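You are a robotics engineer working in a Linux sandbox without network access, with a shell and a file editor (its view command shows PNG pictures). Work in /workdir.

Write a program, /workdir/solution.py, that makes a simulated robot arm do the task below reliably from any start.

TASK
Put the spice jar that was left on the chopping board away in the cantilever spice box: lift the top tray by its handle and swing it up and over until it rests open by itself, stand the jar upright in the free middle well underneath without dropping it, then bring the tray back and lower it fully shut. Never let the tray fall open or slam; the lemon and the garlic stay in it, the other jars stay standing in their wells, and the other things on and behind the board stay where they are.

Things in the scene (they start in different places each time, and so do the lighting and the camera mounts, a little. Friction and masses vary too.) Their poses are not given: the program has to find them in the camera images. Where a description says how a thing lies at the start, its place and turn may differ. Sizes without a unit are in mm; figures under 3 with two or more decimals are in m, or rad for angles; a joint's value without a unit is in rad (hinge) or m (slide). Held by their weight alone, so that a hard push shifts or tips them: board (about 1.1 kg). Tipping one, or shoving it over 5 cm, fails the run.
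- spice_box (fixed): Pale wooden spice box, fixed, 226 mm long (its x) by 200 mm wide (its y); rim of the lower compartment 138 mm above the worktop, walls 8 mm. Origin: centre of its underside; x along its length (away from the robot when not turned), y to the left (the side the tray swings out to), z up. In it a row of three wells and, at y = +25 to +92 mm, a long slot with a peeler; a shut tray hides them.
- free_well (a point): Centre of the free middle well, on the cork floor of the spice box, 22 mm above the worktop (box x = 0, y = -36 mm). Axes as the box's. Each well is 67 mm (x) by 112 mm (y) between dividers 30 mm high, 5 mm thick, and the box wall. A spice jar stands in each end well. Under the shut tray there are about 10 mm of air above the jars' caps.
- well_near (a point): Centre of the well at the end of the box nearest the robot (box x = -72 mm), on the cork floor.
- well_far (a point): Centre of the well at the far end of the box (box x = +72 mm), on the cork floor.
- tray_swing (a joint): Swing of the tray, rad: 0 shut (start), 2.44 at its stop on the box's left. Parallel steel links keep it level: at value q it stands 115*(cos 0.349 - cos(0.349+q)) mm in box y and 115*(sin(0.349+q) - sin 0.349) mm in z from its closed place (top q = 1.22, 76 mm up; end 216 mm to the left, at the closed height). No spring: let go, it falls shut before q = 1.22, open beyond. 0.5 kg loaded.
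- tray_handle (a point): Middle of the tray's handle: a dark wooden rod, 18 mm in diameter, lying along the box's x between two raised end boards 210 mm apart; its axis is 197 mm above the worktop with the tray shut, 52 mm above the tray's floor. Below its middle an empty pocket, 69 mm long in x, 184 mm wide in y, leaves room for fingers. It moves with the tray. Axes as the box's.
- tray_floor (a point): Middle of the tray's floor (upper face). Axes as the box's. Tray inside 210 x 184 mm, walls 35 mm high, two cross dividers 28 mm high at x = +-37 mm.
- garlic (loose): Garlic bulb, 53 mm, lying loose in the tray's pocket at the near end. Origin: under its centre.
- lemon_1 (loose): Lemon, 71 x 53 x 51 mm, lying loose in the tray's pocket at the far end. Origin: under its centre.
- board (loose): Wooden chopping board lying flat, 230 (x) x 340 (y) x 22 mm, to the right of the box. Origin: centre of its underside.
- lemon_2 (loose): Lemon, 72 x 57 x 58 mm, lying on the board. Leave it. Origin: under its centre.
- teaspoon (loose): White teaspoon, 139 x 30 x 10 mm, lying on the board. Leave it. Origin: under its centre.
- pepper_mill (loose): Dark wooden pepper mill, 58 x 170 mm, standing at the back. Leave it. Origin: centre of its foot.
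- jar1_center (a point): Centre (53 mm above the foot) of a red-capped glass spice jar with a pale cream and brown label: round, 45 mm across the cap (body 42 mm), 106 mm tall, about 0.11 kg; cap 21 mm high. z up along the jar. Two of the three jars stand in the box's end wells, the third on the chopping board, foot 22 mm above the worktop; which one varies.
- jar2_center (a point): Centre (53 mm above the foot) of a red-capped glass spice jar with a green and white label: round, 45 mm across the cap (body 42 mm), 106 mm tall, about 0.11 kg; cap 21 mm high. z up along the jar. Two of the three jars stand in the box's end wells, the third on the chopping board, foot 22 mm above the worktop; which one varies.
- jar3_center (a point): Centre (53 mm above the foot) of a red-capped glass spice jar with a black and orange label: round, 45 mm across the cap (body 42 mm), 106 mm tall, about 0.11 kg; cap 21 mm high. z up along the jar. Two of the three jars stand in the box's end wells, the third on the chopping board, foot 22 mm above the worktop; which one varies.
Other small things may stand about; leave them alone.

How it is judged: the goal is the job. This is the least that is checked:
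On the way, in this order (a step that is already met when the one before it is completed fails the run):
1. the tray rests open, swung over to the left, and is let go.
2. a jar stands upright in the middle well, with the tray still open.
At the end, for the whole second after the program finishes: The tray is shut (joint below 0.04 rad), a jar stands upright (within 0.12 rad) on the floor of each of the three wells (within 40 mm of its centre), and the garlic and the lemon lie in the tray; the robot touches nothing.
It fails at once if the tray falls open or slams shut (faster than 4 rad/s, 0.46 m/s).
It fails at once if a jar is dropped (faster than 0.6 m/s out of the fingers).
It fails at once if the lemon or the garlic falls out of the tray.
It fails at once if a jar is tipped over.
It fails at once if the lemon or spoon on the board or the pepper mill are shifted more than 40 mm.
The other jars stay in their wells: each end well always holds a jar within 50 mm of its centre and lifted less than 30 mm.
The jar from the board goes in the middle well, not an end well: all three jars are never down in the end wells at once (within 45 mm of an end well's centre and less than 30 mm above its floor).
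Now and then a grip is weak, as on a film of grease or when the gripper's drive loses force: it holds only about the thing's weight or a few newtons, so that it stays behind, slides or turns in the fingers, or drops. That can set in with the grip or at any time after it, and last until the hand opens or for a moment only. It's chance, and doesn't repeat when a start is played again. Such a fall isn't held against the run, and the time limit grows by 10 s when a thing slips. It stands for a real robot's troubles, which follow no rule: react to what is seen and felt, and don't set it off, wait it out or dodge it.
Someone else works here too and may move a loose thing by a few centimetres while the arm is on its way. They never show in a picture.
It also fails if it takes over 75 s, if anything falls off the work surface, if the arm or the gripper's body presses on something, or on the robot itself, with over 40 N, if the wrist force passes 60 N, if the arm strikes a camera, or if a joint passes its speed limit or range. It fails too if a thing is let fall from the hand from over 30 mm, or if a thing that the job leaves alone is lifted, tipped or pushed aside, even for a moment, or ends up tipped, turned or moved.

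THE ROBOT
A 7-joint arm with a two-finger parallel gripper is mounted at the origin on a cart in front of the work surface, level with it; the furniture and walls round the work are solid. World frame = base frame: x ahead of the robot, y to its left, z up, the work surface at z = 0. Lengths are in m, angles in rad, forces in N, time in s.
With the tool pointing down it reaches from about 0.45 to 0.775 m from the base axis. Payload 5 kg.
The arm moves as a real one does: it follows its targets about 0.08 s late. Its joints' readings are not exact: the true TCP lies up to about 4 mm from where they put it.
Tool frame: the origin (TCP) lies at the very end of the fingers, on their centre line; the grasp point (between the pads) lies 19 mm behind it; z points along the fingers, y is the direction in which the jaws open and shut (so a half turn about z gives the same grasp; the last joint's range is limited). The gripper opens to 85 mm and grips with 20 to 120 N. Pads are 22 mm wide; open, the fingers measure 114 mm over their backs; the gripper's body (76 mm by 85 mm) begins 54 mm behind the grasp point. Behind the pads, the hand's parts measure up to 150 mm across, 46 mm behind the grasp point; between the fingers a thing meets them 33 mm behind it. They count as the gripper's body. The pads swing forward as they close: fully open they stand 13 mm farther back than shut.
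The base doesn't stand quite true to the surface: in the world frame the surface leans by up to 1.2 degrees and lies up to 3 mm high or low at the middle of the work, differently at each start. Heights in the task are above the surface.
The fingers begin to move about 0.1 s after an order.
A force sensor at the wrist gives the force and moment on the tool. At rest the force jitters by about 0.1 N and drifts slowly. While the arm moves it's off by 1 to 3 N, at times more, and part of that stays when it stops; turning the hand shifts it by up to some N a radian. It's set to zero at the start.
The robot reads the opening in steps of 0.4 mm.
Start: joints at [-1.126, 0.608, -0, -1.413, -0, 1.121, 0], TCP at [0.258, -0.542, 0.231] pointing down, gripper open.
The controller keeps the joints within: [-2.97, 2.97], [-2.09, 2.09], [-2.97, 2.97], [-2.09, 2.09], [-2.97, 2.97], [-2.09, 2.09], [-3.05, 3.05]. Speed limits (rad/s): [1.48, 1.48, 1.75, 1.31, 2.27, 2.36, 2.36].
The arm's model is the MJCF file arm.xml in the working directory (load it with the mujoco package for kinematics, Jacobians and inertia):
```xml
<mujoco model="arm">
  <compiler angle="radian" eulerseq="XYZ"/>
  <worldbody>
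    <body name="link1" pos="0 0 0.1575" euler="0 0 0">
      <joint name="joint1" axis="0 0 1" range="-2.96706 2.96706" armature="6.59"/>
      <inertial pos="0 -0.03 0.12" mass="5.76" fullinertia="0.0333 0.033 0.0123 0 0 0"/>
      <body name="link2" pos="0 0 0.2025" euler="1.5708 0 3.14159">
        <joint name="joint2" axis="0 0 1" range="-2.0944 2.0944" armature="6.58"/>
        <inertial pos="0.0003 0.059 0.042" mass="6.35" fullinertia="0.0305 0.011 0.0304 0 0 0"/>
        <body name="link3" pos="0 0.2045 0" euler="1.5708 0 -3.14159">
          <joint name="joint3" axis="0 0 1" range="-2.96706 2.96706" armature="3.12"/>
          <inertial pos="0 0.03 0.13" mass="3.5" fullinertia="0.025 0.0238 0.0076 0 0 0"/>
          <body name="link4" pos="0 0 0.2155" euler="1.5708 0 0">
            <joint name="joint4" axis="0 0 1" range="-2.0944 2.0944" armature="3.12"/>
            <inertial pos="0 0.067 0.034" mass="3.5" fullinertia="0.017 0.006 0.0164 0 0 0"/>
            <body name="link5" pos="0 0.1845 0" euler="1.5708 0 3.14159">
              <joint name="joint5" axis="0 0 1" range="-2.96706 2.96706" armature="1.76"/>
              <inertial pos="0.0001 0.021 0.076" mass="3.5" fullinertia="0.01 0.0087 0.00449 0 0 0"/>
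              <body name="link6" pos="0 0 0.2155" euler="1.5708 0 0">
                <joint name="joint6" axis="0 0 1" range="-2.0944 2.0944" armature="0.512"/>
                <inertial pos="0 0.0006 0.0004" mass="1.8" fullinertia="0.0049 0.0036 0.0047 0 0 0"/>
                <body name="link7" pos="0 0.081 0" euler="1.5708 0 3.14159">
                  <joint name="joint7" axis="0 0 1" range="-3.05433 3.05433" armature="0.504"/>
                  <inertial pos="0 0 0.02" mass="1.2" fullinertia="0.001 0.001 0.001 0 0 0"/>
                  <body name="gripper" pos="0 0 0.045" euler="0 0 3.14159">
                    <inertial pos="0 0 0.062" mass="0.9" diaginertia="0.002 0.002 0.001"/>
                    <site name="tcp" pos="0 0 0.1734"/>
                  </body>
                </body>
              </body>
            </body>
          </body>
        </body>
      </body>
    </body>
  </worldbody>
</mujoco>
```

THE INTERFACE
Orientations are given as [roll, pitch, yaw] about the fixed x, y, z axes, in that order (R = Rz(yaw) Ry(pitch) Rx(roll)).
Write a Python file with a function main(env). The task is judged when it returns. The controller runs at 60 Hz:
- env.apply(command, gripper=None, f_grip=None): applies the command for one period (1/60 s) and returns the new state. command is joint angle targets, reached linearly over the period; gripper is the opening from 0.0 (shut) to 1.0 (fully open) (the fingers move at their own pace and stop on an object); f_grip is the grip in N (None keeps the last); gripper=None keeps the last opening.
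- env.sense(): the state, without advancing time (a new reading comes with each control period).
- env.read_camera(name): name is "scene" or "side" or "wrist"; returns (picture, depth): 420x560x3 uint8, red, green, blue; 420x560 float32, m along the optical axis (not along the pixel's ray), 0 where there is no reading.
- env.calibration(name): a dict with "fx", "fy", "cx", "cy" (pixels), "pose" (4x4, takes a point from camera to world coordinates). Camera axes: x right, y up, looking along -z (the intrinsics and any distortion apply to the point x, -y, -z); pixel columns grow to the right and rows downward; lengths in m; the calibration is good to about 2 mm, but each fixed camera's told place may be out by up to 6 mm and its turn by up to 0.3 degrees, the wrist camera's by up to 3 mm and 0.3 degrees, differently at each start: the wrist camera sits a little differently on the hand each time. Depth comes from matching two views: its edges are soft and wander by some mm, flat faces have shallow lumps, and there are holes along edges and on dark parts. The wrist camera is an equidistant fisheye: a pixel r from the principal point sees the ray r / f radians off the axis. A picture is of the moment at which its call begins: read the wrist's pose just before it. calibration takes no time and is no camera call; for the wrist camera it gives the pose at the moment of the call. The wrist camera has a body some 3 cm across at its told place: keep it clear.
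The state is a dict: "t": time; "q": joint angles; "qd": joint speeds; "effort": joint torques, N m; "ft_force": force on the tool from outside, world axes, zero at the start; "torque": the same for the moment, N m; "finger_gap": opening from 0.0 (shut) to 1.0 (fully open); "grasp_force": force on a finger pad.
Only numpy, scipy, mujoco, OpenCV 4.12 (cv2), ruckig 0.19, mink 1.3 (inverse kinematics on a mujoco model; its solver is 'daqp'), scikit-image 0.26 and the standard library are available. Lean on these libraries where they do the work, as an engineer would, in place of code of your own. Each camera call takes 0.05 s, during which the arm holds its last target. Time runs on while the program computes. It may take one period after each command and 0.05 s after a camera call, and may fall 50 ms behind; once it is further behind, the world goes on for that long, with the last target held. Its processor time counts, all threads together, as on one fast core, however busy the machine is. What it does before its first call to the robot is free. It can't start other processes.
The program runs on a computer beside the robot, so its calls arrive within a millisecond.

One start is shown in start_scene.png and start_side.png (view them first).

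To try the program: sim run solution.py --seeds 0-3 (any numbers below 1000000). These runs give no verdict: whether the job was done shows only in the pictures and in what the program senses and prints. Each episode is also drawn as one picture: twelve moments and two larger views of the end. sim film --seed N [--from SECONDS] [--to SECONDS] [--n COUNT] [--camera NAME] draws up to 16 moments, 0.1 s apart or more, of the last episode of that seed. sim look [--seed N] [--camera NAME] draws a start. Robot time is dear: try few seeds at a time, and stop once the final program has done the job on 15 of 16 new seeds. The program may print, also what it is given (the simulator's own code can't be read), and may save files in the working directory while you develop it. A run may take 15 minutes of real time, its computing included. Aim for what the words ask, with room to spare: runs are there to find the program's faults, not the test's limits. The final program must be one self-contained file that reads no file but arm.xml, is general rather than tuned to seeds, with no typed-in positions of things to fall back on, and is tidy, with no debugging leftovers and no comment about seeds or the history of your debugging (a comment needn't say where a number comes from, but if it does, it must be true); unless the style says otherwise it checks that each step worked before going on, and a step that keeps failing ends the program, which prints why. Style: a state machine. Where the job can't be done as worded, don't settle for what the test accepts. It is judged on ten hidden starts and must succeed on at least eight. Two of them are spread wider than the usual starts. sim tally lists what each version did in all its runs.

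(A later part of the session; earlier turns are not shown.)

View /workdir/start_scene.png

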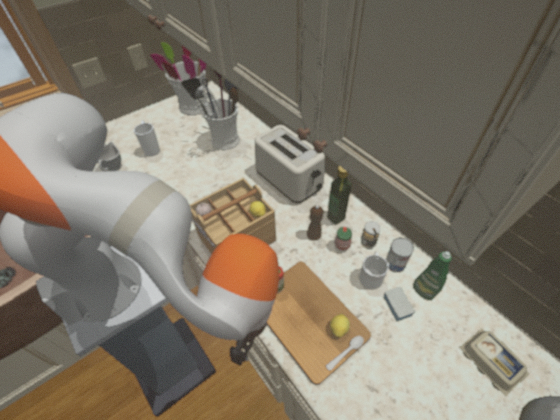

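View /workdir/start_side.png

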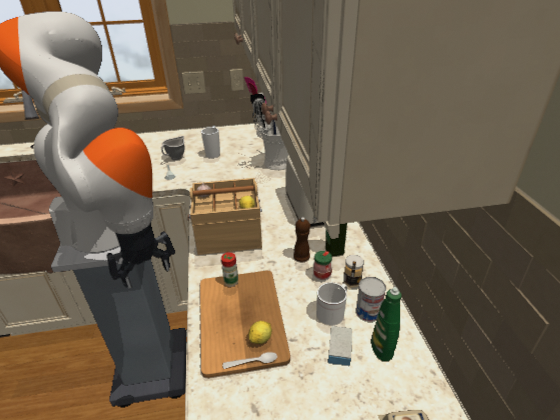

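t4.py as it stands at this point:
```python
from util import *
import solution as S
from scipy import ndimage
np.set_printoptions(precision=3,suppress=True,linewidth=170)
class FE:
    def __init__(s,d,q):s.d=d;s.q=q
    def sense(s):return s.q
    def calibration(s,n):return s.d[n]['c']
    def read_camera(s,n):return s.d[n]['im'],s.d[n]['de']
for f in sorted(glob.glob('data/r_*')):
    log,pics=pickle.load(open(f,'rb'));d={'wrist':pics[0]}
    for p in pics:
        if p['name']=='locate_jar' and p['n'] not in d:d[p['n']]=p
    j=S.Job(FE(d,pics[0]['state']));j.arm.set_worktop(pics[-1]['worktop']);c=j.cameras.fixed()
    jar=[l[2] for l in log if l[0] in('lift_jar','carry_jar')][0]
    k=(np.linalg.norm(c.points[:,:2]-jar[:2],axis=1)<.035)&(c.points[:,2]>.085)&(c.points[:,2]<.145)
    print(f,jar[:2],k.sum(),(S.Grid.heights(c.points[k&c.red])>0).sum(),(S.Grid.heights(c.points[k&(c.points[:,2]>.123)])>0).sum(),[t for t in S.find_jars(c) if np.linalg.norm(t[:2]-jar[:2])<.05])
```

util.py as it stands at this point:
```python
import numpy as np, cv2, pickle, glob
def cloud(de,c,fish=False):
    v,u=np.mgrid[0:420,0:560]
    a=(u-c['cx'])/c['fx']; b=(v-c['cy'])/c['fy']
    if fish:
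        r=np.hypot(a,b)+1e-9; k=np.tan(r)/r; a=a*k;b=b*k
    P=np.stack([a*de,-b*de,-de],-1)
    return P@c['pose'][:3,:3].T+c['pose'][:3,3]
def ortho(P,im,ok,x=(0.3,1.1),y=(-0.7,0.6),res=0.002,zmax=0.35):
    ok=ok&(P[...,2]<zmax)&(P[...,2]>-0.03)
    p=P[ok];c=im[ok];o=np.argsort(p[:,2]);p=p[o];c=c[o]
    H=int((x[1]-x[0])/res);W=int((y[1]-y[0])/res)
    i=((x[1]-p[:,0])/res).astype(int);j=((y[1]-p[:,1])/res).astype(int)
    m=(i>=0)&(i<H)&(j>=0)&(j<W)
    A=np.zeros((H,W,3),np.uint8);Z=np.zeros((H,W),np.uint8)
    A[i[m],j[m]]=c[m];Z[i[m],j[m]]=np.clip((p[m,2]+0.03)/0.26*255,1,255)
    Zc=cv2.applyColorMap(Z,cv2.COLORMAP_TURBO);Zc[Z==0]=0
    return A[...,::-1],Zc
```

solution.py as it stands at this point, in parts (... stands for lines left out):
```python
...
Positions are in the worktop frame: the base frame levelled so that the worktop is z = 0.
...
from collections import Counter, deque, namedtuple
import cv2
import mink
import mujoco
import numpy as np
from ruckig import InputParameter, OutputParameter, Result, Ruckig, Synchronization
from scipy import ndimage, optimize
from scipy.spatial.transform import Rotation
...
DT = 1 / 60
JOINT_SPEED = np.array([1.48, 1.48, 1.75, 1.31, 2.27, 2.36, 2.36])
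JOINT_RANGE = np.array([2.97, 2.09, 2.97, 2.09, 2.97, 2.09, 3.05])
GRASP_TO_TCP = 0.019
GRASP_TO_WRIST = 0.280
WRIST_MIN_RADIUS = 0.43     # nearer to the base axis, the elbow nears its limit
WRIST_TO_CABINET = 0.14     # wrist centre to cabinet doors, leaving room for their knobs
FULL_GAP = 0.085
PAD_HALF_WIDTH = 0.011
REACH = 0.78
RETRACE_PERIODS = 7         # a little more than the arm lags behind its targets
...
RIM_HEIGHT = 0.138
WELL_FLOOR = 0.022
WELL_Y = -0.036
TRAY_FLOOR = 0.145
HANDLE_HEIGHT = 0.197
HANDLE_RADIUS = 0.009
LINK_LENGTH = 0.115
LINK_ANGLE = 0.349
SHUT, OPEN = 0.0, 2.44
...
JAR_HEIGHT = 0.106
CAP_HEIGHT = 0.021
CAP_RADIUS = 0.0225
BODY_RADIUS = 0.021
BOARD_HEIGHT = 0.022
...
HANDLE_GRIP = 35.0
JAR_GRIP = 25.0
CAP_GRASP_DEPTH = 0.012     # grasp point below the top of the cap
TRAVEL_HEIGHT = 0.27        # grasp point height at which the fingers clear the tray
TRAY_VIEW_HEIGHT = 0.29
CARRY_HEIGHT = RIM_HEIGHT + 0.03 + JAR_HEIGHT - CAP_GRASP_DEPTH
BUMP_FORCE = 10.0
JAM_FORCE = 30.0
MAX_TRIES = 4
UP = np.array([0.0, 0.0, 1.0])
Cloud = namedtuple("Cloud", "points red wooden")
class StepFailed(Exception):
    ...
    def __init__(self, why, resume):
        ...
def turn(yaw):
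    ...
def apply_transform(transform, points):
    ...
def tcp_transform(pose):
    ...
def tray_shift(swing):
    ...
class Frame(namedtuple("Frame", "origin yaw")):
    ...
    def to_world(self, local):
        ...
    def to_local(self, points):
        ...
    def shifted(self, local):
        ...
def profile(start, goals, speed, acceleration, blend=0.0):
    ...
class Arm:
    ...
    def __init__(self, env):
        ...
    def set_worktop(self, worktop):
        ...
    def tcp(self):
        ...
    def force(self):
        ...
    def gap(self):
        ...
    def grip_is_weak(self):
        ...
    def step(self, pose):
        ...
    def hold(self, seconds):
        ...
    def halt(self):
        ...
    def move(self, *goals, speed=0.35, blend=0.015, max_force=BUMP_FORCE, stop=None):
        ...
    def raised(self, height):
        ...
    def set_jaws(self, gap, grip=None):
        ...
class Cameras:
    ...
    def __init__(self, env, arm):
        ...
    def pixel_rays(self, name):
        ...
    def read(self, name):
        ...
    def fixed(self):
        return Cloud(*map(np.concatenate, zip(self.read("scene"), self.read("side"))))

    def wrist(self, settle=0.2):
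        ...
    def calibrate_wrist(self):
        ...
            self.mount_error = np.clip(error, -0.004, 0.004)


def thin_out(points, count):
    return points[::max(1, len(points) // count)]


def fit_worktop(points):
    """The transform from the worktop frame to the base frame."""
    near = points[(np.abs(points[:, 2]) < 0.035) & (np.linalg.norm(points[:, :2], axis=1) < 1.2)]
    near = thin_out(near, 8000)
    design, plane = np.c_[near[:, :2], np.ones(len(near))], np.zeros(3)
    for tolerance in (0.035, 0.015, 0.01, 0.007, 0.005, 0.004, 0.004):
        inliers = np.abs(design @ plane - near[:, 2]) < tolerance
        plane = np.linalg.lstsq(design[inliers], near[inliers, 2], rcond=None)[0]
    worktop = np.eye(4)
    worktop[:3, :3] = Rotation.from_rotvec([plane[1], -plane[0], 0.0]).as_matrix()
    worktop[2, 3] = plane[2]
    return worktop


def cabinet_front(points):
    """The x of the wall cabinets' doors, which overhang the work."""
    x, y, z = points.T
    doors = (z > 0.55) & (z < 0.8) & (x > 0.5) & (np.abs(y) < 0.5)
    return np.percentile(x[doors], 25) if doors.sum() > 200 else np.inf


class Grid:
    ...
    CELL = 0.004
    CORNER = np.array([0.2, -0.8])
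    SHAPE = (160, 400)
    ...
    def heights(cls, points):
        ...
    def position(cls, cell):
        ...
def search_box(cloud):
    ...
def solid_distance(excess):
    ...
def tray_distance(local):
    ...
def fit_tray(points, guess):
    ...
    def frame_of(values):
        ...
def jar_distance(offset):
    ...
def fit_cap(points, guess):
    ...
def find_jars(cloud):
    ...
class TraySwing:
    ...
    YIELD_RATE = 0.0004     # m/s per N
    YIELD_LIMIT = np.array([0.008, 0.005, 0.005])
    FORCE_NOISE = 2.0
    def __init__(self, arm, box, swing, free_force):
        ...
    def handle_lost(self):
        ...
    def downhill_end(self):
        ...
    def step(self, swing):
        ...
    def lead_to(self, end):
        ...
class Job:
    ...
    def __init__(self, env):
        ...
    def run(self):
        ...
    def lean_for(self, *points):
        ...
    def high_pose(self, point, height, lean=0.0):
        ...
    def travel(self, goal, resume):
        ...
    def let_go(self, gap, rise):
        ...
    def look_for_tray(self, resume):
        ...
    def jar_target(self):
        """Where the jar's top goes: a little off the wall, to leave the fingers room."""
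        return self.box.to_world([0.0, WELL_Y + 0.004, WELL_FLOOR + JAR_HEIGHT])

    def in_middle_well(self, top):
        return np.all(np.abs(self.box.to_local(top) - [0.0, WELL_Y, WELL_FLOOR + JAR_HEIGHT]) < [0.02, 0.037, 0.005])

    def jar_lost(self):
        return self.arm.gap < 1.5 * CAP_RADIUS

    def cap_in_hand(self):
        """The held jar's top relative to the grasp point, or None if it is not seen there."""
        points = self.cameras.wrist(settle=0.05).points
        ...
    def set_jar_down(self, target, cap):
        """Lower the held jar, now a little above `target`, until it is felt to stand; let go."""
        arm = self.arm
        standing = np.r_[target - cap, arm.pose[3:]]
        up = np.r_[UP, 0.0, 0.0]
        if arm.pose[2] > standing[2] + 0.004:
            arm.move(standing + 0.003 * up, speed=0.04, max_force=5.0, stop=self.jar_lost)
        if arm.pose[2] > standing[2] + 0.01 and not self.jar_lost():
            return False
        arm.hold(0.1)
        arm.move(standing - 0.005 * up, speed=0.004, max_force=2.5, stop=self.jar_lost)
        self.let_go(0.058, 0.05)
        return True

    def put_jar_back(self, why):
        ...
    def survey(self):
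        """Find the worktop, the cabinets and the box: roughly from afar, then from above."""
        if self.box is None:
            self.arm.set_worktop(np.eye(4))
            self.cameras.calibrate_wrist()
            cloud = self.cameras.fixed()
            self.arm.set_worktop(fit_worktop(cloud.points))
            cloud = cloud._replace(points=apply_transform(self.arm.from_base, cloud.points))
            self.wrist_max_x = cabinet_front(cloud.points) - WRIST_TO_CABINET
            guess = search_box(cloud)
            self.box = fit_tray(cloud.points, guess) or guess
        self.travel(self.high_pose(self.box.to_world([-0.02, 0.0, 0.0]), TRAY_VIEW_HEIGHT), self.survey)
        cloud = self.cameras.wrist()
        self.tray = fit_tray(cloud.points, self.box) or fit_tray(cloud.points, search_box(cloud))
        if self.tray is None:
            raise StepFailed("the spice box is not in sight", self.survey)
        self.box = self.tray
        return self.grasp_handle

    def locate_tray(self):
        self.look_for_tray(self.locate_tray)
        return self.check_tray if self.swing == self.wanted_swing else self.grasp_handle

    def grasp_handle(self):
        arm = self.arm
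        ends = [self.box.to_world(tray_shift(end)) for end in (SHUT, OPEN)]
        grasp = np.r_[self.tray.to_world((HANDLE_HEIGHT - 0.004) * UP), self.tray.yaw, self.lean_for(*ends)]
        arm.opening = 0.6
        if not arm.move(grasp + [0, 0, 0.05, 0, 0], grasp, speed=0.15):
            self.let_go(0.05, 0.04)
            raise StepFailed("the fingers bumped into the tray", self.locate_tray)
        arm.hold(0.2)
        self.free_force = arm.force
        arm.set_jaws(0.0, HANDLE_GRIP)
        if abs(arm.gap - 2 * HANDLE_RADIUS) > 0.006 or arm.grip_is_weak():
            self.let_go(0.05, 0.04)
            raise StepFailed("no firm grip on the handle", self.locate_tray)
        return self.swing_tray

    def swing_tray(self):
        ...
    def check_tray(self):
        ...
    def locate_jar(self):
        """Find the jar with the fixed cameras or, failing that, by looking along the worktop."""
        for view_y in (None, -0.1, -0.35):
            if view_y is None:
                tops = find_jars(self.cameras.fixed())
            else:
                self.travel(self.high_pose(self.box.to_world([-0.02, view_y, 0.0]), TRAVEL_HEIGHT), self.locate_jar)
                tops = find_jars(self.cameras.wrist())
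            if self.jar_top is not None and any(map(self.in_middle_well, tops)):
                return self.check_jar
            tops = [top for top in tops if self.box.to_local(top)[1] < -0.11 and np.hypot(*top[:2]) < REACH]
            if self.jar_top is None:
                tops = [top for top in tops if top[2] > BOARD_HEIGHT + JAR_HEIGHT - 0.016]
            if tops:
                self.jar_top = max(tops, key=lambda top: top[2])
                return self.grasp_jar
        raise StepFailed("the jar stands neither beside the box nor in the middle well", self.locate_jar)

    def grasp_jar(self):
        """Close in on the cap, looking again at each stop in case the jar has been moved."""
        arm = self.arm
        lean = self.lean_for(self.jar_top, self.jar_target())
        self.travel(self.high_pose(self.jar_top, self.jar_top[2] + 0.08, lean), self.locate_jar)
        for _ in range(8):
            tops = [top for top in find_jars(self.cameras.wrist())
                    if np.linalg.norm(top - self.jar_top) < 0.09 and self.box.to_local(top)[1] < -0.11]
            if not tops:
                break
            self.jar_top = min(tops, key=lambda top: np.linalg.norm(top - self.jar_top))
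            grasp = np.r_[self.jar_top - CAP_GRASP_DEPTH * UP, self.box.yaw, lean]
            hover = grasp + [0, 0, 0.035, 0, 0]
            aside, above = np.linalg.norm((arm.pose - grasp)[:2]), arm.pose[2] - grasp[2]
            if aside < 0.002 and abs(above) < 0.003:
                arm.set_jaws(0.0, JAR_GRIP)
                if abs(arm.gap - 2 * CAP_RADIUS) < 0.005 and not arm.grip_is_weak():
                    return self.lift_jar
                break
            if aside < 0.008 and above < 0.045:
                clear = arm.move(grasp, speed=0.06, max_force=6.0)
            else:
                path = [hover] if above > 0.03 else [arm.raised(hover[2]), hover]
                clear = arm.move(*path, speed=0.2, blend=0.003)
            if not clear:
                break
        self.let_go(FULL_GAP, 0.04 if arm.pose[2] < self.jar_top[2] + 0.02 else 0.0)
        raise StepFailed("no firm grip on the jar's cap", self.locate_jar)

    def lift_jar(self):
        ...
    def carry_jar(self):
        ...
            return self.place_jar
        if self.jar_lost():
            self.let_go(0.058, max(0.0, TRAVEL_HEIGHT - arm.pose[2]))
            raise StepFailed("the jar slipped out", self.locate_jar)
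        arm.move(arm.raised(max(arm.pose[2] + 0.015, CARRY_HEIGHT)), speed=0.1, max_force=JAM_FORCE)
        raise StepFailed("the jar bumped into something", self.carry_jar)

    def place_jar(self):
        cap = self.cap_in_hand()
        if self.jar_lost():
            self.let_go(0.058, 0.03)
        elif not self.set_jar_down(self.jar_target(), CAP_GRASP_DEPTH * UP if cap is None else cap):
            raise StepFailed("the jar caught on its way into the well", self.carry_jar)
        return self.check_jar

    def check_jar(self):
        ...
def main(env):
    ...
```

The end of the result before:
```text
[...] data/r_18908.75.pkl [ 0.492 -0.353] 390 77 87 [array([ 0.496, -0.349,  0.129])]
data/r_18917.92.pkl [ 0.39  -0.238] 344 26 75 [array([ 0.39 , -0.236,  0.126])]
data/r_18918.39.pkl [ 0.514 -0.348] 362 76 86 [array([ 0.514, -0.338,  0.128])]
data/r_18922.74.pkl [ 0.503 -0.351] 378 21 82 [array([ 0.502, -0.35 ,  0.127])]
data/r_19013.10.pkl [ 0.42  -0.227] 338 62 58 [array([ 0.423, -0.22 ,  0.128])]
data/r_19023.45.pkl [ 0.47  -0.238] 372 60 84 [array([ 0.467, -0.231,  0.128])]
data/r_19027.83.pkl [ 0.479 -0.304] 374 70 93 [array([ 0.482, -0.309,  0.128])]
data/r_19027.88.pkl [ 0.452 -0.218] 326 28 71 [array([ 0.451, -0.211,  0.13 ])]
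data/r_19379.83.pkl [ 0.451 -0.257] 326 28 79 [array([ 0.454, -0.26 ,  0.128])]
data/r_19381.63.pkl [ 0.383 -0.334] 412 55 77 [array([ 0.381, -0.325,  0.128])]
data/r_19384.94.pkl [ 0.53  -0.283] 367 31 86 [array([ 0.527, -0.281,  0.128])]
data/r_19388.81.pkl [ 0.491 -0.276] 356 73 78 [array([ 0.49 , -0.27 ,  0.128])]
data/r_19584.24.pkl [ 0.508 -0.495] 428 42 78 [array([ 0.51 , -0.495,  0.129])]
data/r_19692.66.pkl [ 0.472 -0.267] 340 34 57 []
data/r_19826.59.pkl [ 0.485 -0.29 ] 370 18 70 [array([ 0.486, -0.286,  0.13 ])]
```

```bash
cd /workdir; python - <<'E'
s=open('t4.py').read()
s=s[:s.index('    print(f,')]+"    print(f,jar[:2],[[t for t in S.find_jars(j.cameras.read(n)) if np.hypot(*t[:2])<.78 and t[1]<-.15] for n in('side','scene')])\n"
open('t4.py','w').write(s)
E
python t4.py
```

```text
data/r_18753.32.pkl [ 0.526 -0.196] [[array([ 0.527, -0.187,  0.121])], [array([ 0.524, -0.19 ,  0.129])]]
data/r_18755.34.pkl [ 0.398 -0.351] [[array([ 0.403, -0.347,  0.129])], [array([ 0.407, -0.346,  0.128])]]
data/r_18908.75.pkl [ 0.492 -0.353] [[array([ 0.5  , -0.348,  0.128])], [array([ 0.495, -0.349,  0.129])]]
data/r_18917.92.pkl [ 0.39  -0.238] [[array([ 0.389, -0.237,  0.13 ])], [array([ 0.396, -0.234,  0.125])]]
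data/r_18918.39.pkl [ 0.514 -0.348] [[array([ 0.518, -0.338,  0.127])], [array([ 0.512, -0.337,  0.129])]]
data/r_18922.74.pkl [ 0.503 -0.351] [[array([ 0.504, -0.352,  0.126])], []]
data/r_19013.10.pkl [ 0.42  -0.227] [[array([ 0.426, -0.218,  0.123])], [array([ 0.423, -0.22 ,  0.129])]]
data/r_19023.45.pkl [ 0.47  -0.238] [[array([ 0.465, -0.231,  0.129])], [array([ 0.471, -0.233,  0.128])]]
data/r_19027.83.pkl [ 0.479 -0.304] [[array([ 0.482, -0.309,  0.129])], [array([ 0.491, -0.301,  0.127])]]
data/r_19027.88.pkl [ 0.452 -0.218] [[array([ 0.448, -0.213,  0.128])], [array([ 0.452, -0.21 ,  0.131])]]
data/r_19379.83.pkl [ 0.451 -0.257] [[array([ 0.444, -0.244,  0.124])], [array([ 0.453, -0.26 ,  0.129])]]
data/r_19381.63.pkl [ 0.383 -0.334] [[array([ 0.38 , -0.325,  0.129])], [array([ 0.387, -0.327,  0.128])]]
data/r_19384.94.pkl [ 0.53  -0.283] [[array([ 0.529, -0.28 ,  0.132])], [array([ 0.525, -0.28 ,  0.126])]]
data/r_19388.81.pkl [ 0.491 -0.276] [[array([ 0.49 , -0.27 ,  0.127])], [array([ 0.492, -0.271,  0.128])]]
data/r_19584.24.pkl [ 0.508 -0.495] [[array([ 0.515, -0.496,  0.123])], [array([ 0.51 , -0.494,  0.129])]]
data/r_19692.66.pkl [ 0.472 -0.267] [[array([ 0.466, -0.267,  0.119])], [array([ 0.472, -0.261,  0.129])]]
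data/r_19826.59.pkl [ 0.485 -0.29 ] [[array([ 0.484, -0.287,  0.131])], []]
```

```bash
cd /workdir; python - <<'E'
s=open('solution.py').read()
def rep(a,b):
    global s
    assert s.count(a)==1,a
    s=s.replace(a,b)
def between(a,b,new):
    global s
    i=s.index(a);j=s.index(b,i);s=s[:i]+new+s[j:]
rep('''        return Cloud(*map(np.concatenate, zip(self.read("scene"), self.read("side"))))''','''        """The two fixed cameras' clouds, which may disagree by several millimetres."""
        return [self.read("scene"), self.read("side")]''')
between("def fit_worktop","def cabinet_front",'''def fit_plane(points):
    """The worktop as z = a x + b y + c in the base frame."""
    near = points[(np.abs(points[:, 2]) < 0.035) & (np.linalg.norm(points[:, :2], axis=1) < 1.2)]
    near = thin_out(near, 5000)
    design, plane = np.c_[near[:, :2], np.ones(len(near))], np.zeros(3)
    for tolerance in (0.035, 0.02, 0.015, 0.012, 0.01, 0.008, 0.006, 0.005, 0.004, 0.004):
        inliers = np.abs(design @ plane - near[:, 2]) < tolerance
        plane = np.linalg.lstsq(design[inliers], near[inliers, 2], rcond=None)[0]
    return plane


def fit_worktop(clouds):
    """The transform from the worktop frame to the base frame."""
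    a, b, c = np.mean([fit_plane(cloud.points) for cloud in clouds], axis=0)
    worktop = np.eye(4)
    worktop[:3, :3] = Rotation.from_rotvec([b, -a, 0.0]).as_matrix()
    worktop[2, 3] = c
    return worktop


''')
rep('''            self.arm.set_worktop(np.eye(4))
            self.cameras.calibrate_wrist()
            cloud = self.cameras.fixed()
            self.arm.set_worktop(fit_worktop(cloud.points))
''','''            self.cameras.calibrate_wrist()
            clouds = self.cameras.fixed()
            self.arm.set_worktop(fit_worktop(clouds))
            cloud = Cloud(*map(np.concatenate, zip(*clouds)))
''')
rep("tops = find_jars(self.cameras.fixed())","tops = [top for cloud in self.cameras.fixed() for top in find_jars(cloud)]")
rep("    def jar_lost(self):",'''    def beside_box(self, top):
        return self.box.to_local(top)[1] < -0.11 and np.hypot(*top[:2]) < REACH

    def jar_lost(self):''')
rep("tops = [top for top in tops if self.box.to_local(top)[1] < -0.11 and np.hypot(*top[:2]) < REACH]","tops = list(filter(self.beside_box, tops))")
rep("< 0.09 and self.box.to_local(top)[1] < -0.11]","< 0.09 and self.beside_box(top)]")
rep("            if self.jar_top is None:\n","            if self.jar_top is None:        # at first, only a jar up on the board will do\n")
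rep('until it is felt to stand; let go."""','until it is felt to stand; let go.\n\n        Return False, still holding it, if it caught on something on the way down."""')
rep("    def locate_tray(self):\n",'    def locate_tray(self):\n        """Look at the tray before taking hold of it."""\n')
rep("    def grasp_handle(self):\n",'    def grasp_handle(self):\n        """Grip the middle of the handle from above, the jaws across it."""\n')
rep("    def place_jar(self):\n",'    def place_jar(self):\n        """See how the jar sits in the hand now, and stand it on the floor of the well."""\n')
open('solution.py','w').write(s)
E
python - <<'E'
from util import *
import solution as S
np.set_printoptions(precision=4,suppress=True,linewidth=170)
for f in sorted(glob.glob('data/r_*')):
    log,pics=pickle.load(open(f,'rb'))
    pl=[S.fit_plane(cloud(p['de'],p['c'])[p['de']>0]) for p in pics[1:3]];print(pl[0],pl[1],np.degrees(pl[0]-pl[1])[:2].round(2))
E
sed -n '/^class Job/,$p' solution.py; python -m pyflakes solution.py 2>/dev/null; awk 'length>120' solution.py
```

```text
[-0.0038  0.0159  0.0125] [-0.0043  0.0138  0.005 ] [0.03 0.12]
[-0.0156  0.0022  0.0063] [-0.0175 -0.0018  0.0058] [0.11 0.23]
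[ 0.0215  0.0033 -0.0191] [ 0.0203  0.0008 -0.021 ] [0.07 0.14]
[-0.0016  0.0155  0.0005] [0.0009 0.02   0.0072] [-0.15 -0.26]
[0.0044 0.0187 0.0018] [ 0.0074  0.0184 -0.0014] [-0.17  0.02]
[-0.0153 -0.0038  0.0125] [-0.0144 -0.0012  0.0123] [-0.05 -0.15]
[-0.0129  0.0039  0.0165] [-0.0099  0.0036  0.0091] [-0.17  0.02]
[ 0.0079  0.0175 -0.0017] [ 0.0084  0.0155 -0.0026] [-0.03  0.11]
[-0.0037 -0.0042 -0.0008] [-0.009  -0.005   0.0028] [0.3  0.05]
[-0.0112 -0.0027  0.0107] [-0.0163 -0.0029  0.0083] [0.3  0.01]
[ 0.0161 -0.0123 -0.0086] [ 0.012  -0.0114 -0.0148] [ 0.23 -0.05]
[-0.0123  0.01    0.0154] [-0.0153  0.01    0.0182] [0.17 0.  ]
[ 0.0054 -0.0078 -0.0104] [ 0.0084 -0.0057 -0.0049] [-0.17 -0.12]
[-0.0092  0.0047  0.0071] [-0.0153  0.0057  0.0095] [ 0.35 -0.06]
[ 0.0147 -0.0134 -0.0063] [ 0.0139 -0.0158 -0.0149] [0.04 0.14]
[-0.0148 -0.006   0.0193] [-0.022  -0.0097  0.01  ] [0.41 0.21]
[-0.0108 -0.0045  0.0007] [-0.0116 -0.0034  0.0091] [ 0.04 -0.06]
class Job:
    """The state machine. Each state is a method that returns the next state.

    survey -> grasp_handle -> swing_tray -> check_tray
           -> locate_jar -> grasp_jar -> lift_jar -> carry_jar -> place_jar -> check_jar
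           -> locate_tray -> grasp_handle -> swing_tray -> check_tray -> done
    """

    def __init__(self, env):
        self.arm = Arm(env)
        self.cameras = Cameras(env, self.arm)
        self.wrist_max_x = np.inf
        self.box = None             # Frame of the box
        self.tray = None            # Frame of the tray where it was last seen
        self.swing = SHUT           # the tray's swing, as last seen or felt
        self.wanted_swing = OPEN
        self.free_force = None      # force reading with the open hand at the handle
        self.jar_top = None         # where the jar to be put away was last seen standing

    def run(self):
        state, failures = self.survey, Counter()
        while state:
            try:
                state = state()
            except StepFailed as failure:
                name = state.__name__
                failures[name] += 1
                print(f"{self.arm.state['t']:.1f} s: {name} failed: {failure}")
                if failures[name] >= MAX_TRIES:
                    print(f"Giving up in {name}: {failure}")
                    return
                state = failure.resume
        print(f"{self.arm.state['t']:.1f} s: done: the jar stands in the middle well and the tray is shut.")

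    # ---- helpers

    def lean_for(self, *points):
        """A lean that keeps the wrist off the cabinets at these points, within the arm's reach."""
        wanted = max(0.0, max(point[0] for point in points) - self.wrist_max_x)
        room = min(np.hypot(*point[:2]) for point in points) - WRIST_MIN_RADIUS
        return np.arcsin(np.clip(min(wanted, room), -0.04, 0.08) / GRASP_TO_WRIST)

    def high_pose(self, point, height, lean=0.0):
        """A pose at this height, as nearly above `point` as the cabinets allow."""
        x = min(point[0], self.wrist_max_x + GRASP_TO_WRIST * np.sin(lean))
        return np.array([x, point[1], height, self.box.yaw, lean])

    def travel(self, goal, resume):
        """Take the empty hand up, over everything on the worktop, and to `goal`."""
        here, path = self.arm.pose, [goal]
        if np.linalg.norm((goal - here)[:2]) > 0.05:
            if goal[2] < TRAVEL_HEIGHT:
                path.insert(0, self.high_pose(goal, TRAVEL_HEIGHT, goal[4]))
            if here[2] < TRAVEL_HEIGHT - 0.005:
                path.insert(0, np.r_[self.high_pose(here, TRAVEL_HEIGHT, here[4])[:3], here[3:]])
        if not self.arm.move(*path, blend=0.025):
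            raise StepFailed("the hand bumped into something on its way", resume)

    def let_go(self, gap, rise):
        """Open the fingers to `gap`, draw the hand straight up, and let it open fully."""
        self.arm.set_jaws(gap)
        self.arm.move(self.arm.raised(self.arm.pose[2] + rise), speed=0.2, max_force=JAM_FORCE)
        self.arm.opening = 1.0

    def look_for_tray(self, resume):
        """Find the tray at either end of its swing, first where it is thought to be."""
        for end in sorted((SHUT, OPEN), key=lambda end: abs(end - self.swing)):
            expected = self.box.shifted(tray_shift(end))
            self.travel(self.high_pose(expected.to_world([-0.02, 0.0, 0.0]), TRAY_VIEW_HEIGHT), resume)
            self.tray = fit_tray(self.cameras.wrist().points, expected)
            if self.tray is not None:
                self.swing = end
                return
        raise StepFailed("the tray is neither shut nor open", resume)

    def jar_target(self):
        """Where the jar's top goes: a little off the wall, to leave the fingers room."""
        return self.box.to_world([0.0, WELL_Y + 0.004, WELL_FLOOR + JAR_HEIGHT])

    def in_middle_well(self, top):
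        return np.all(np.abs(self.box.to_local(top) - [0.0, WELL_Y, WELL_FLOOR + JAR_HEIGHT]) < [0.02, 0.037, 0.005])

    def beside_box(self, top):
        return self.box.to_local(top)[1] < -0.11 and np.hypot(*top[:2]) < REACH

    def jar_lost(self):
        return self.arm.gap < 1.5 * CAP_RADIUS

    def cap_in_hand(self):
        """The held jar's top relative to the grasp point, or None if it is not seen there."""
        points = self.cameras.wrist(settle=0.05).points
        grasp_point = apply_transform(self.arm.tcp, -GRASP_TO_TCP * UP)
        offset = points - grasp_point
        core = offset[(np.linalg.norm(offset[:, :2], axis=1) < 0.012) & (np.abs(offset[:, 2]) < 0.025)]
        if self.jar_lost() or len(core) < 50:
            return None
        top = fit_cap(points, grasp_point + np.median(core[:, 2]) * UP)
        return None if top is None else top - grasp_point

    def set_jar_down(self, target, cap):
        """Lower the held jar, now a little above `target`, until it is felt to stand; let go.

        Return False, still holding it, if it caught on something on the way down."""
        arm = self.arm
        standing = np.r_[target - cap, arm.pose[3:]]
        up = np.r_[UP, 0.0, 0.0]
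        if arm.pose[2] > standing[2] + 0.004:
            arm.move(standing + 0.003 * up, speed=0.04, max_force=5.0, stop=self.jar_lost)
        if arm.pose[2] > standing[2] + 0.01 and not self.jar_lost():
            return False
        arm.hold(0.1)
        arm.move(standing - 0.005 * up, speed=0.004, max_force=2.5, stop=self.jar_lost)
        self.let_go(0.058, 0.05)
        return True

    def put_jar_back(self, why):
        """Return a badly held jar to where it stood, to take it afresh."""
        arm = self.arm
        above = np.r_[self.jar_top + (0.03 - CAP_GRASP_DEPTH) * UP, arm.pose[3:]]
        if arm.pose[2] > above[2] and not self.jar_lost():
            arm.move(above, stop=self.jar_lost)
        cap = self.cap_in_hand()
        if cap is None and not self.jar_lost():
            cap = CAP_GRASP_DEPTH * UP
        if cap is None or not self.set_jar_down(self.jar_top, cap):
            self.let_go(0.058, 0.04)
        raise StepFailed(why, self.locate_jar)

    # ---- states

    def survey(self):
        """Find the worktop, the cabinets and the box: roughly from afar, then from above."""
        if self.box is None:
            self.cameras.calibrate_wrist()
            clouds = self.cameras.fixed()
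            self.arm.set_worktop(fit_worktop(clouds))
            cloud = Cloud(*map(np.concatenate, zip(*clouds)))
            cloud = cloud._replace(points=apply_transform(self.arm.from_base, cloud.points))
            self.wrist_max_x = cabinet_front(cloud.points) - WRIST_TO_CABINET
            guess = search_box(cloud)
            self.box = fit_tray(cloud.points, guess) or guess
        self.travel(self.high_pose(self.box.to_world([-0.02, 0.0, 0.0]), TRAY_VIEW_HEIGHT), self.survey)
        cloud = self.cameras.wrist()
        self.tray = fit_tray(cloud.points, self.box) or fit_tray(cloud.points, search_box(cloud))
        if self.tray is None:
            raise StepFailed("the spice box is not in sight", self.survey)
        self.box = self.tray
        return self.grasp_handle

    def locate_tray(self):
        """Look at the tray before taking hold of it."""
        self.look_for_tray(self.locate_tray)
        return self.check_tray if self.swing == self.wanted_swing else self.grasp_handle

    def grasp_handle(self):
        """Grip the middle of the handle from above, the jaws across it."""
        arm = self.arm
        ends = [self.box.to_world(tray_shift(end)) for end in (SHUT, OPEN)]
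        grasp = np.r_[self.tray.to_world((HANDLE_HEIGHT - 0.004) * UP), self.tray.yaw, self.lean_for(*ends)]
        arm.opening = 0.6
        if not arm.move(grasp + [0, 0, 0.05, 0, 0], grasp, speed=0.15):
            self.let_go(0.05, 0.04)
            raise StepFailed("the fingers bumped into the tray", self.locate_tray)
        arm.hold(0.2)
        self.free_force = arm.force
        arm.set_jaws(0.0, HANDLE_GRIP)
        if abs(arm.gap - 2 * HANDLE_RADIUS) > 0.006 or arm.grip_is_weak():
            self.let_go(0.05, 0.04)
            raise StepFailed("no firm grip on the handle", self.locate_tray)
        return self.swing_tray

    def swing_tray(self):
        """Swing the tray over; in trouble, lower it to the nearer end before letting go."""
        tray = TraySwing(self.arm, self.box, self.swing, self.free_force)
        trouble = tray.lead_to(self.wanted_swing)
        if trouble and not tray.handle_lost():
            tray.lead_to(tray.downhill_end())
        self.swing = tray.downhill_end()
        self.let_go(0.05, 0.04)
        if trouble:
            raise StepFailed(trouble, self.locate_tray)
        return self.check_tray

    def check_tray(self):
        """See that the tray rests, let go, right down on its stop."""
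        self.look_for_tray(self.check_tray)
        if self.swing != self.wanted_swing:
            raise StepFailed("the tray is at the wrong end of its swing", self.grasp_handle)
        if self.tray.origin[2] - self.box.origin[2] > (0.005 if self.swing == OPEN else 0.003):
            raise StepFailed("the tray is not right down", self.grasp_handle)
        return self.locate_jar if self.swing == OPEN else None

    def locate_jar(self):
        """Find the jar with the fixed cameras or, failing that, by looking along the worktop."""
        for view_y in (None, -0.1, -0.35):
            if view_y is None:
                tops = [top for cloud in self.cameras.fixed() for top in find_jars(cloud)]
            else:
                self.travel(self.high_pose(self.box.to_world([-0.02, view_y, 0.0]), TRAVEL_HEIGHT), self.locate_jar)
                tops = find_jars(self.cameras.wrist())
            if self.jar_top is not None and any(map(self.in_middle_well, tops)):
                return self.check_jar
            tops = list(filter(self.beside_box, tops))
            if self.jar_top is None:        # at first, only a jar up on the board will do
                tops = [top for top in tops if top[2] > BOARD_HEIGHT + JAR_HEIGHT - 0.016]
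            if tops:
                self.jar_top = max(tops, key=lambda top: top[2])
                return self.grasp_jar
        raise StepFailed("the jar stands neither beside the box nor in the middle well", self.locate_jar)

    def grasp_jar(self):
        """Close in on the cap, looking again at each stop in case the jar has been moved."""
        arm = self.arm
        lean = self.lean_for(self.jar_top, self.jar_target())
        self.travel(self.high_pose(self.jar_top, self.jar_top[2] + 0.08, lean), self.locate_jar)
        for _ in range(8):
            tops = [top for top in find_jars(self.cameras.wrist())
                    if np.linalg.norm(top - self.jar_top) < 0.09 and self.beside_box(top)]
            if not tops:
                break
            self.jar_top = min(tops, key=lambda top: np.linalg.norm(top - self.jar_top))
            grasp = np.r_[self.jar_top - CAP_GRASP_DEPTH * UP, self.box.yaw, lean]
            hover = grasp + [0, 0, 0.035, 0, 0]
            aside, above = np.linalg.norm((arm.pose - grasp)[:2]), arm.pose[2] - grasp[2]
            if aside < 0.002 and abs(above) < 0.003:
                arm.set_jaws(0.0, JAR_GRIP)
                if abs(arm.gap - 2 * CAP_RADIUS) < 0.005 and not arm.grip_is_weak():
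                    return self.lift_jar
                break
            if aside < 0.008 and above < 0.045:
                clear = arm.move(grasp, speed=0.06, max_force=6.0)
            else:
                path = [hover] if above > 0.03 else [arm.raised(hover[2]), hover]
                clear = arm.move(*path, speed=0.2, blend=0.003)
            if not clear:
                break
        self.let_go(FULL_GAP, 0.04 if arm.pose[2] < self.jar_top[2] + 0.02 else 0.0)
        raise StepFailed("no firm grip on the jar's cap", self.locate_jar)

    def lift_jar(self):
        """Lift the jar to carrying height, seeing just off the board and at the top that it follows."""
        arm = self.arm
        for goal in (arm.raised(arm.pose[2] + 0.012), self.high_pose(arm.pose, CARRY_HEIGHT, arm.pose[4])):
            if not arm.move(goal, stop=lambda: self.jar_lost() or arm.grip_is_weak()):
                self.put_jar_back("the grip on the jar gave way")
            cap = self.cap_in_hand()
            if cap is None or np.linalg.norm(cap - CAP_GRASP_DEPTH * UP) > 0.004:
                self.put_jar_back("the jar slid in the fingers")
        return self.carry_jar

    def carry_jar(self):
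        """Carry the jar over the rim and down, until its foot is about level with the dividers."""
        arm = self.arm
        low = np.r_[self.jar_target() + (0.03 - CAP_GRASP_DEPTH) * UP, arm.pose[3:]]
        over = np.r_[low[:2], CARRY_HEIGHT, low[3:]]
        path = [over, low] if arm.pose[2] > CARRY_HEIGHT - 0.005 else [arm.raised(CARRY_HEIGHT), over, low]
        if arm.move(*path, blend=0.008, stop=self.jar_lost):
            return self.place_jar
        if self.jar_lost():
            self.let_go(0.058, max(0.0, TRAVEL_HEIGHT - arm.pose[2]))
            raise StepFailed("the jar slipped out", self.locate_jar)
        arm.move(arm.raised(max(arm.pose[2] + 0.015, CARRY_HEIGHT)), speed=0.1, max_force=JAM_FORCE)
        raise StepFailed("the jar bumped into something", self.carry_jar)

    def place_jar(self):
        """See how the jar sits in the hand now, and stand it on the floor of the well."""
        cap = self.cap_in_hand()
        if self.jar_lost():
            self.let_go(0.058, 0.03)
        elif not self.set_jar_down(self.jar_target(), CAP_GRASP_DEPTH * UP if cap is None else cap):
            raise StepFailed("the jar caught on its way into the well", self.carry_jar)
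        return self.check_jar

    def check_jar(self):
        """See that a jar stands upright on the floor of the middle well."""
        self.travel(self.high_pose(self.jar_target(), 0.21, self.lean_for(self.jar_target())), self.check_jar)
        if not any(map(self.in_middle_well, find_jars(self.cameras.wrist()))):
            raise StepFailed("no jar stands upright in the middle well", self.locate_jar)
        self.wanted_swing = SHUT
        return self.locate_tray


def main(env):
    Job(env).run()
```

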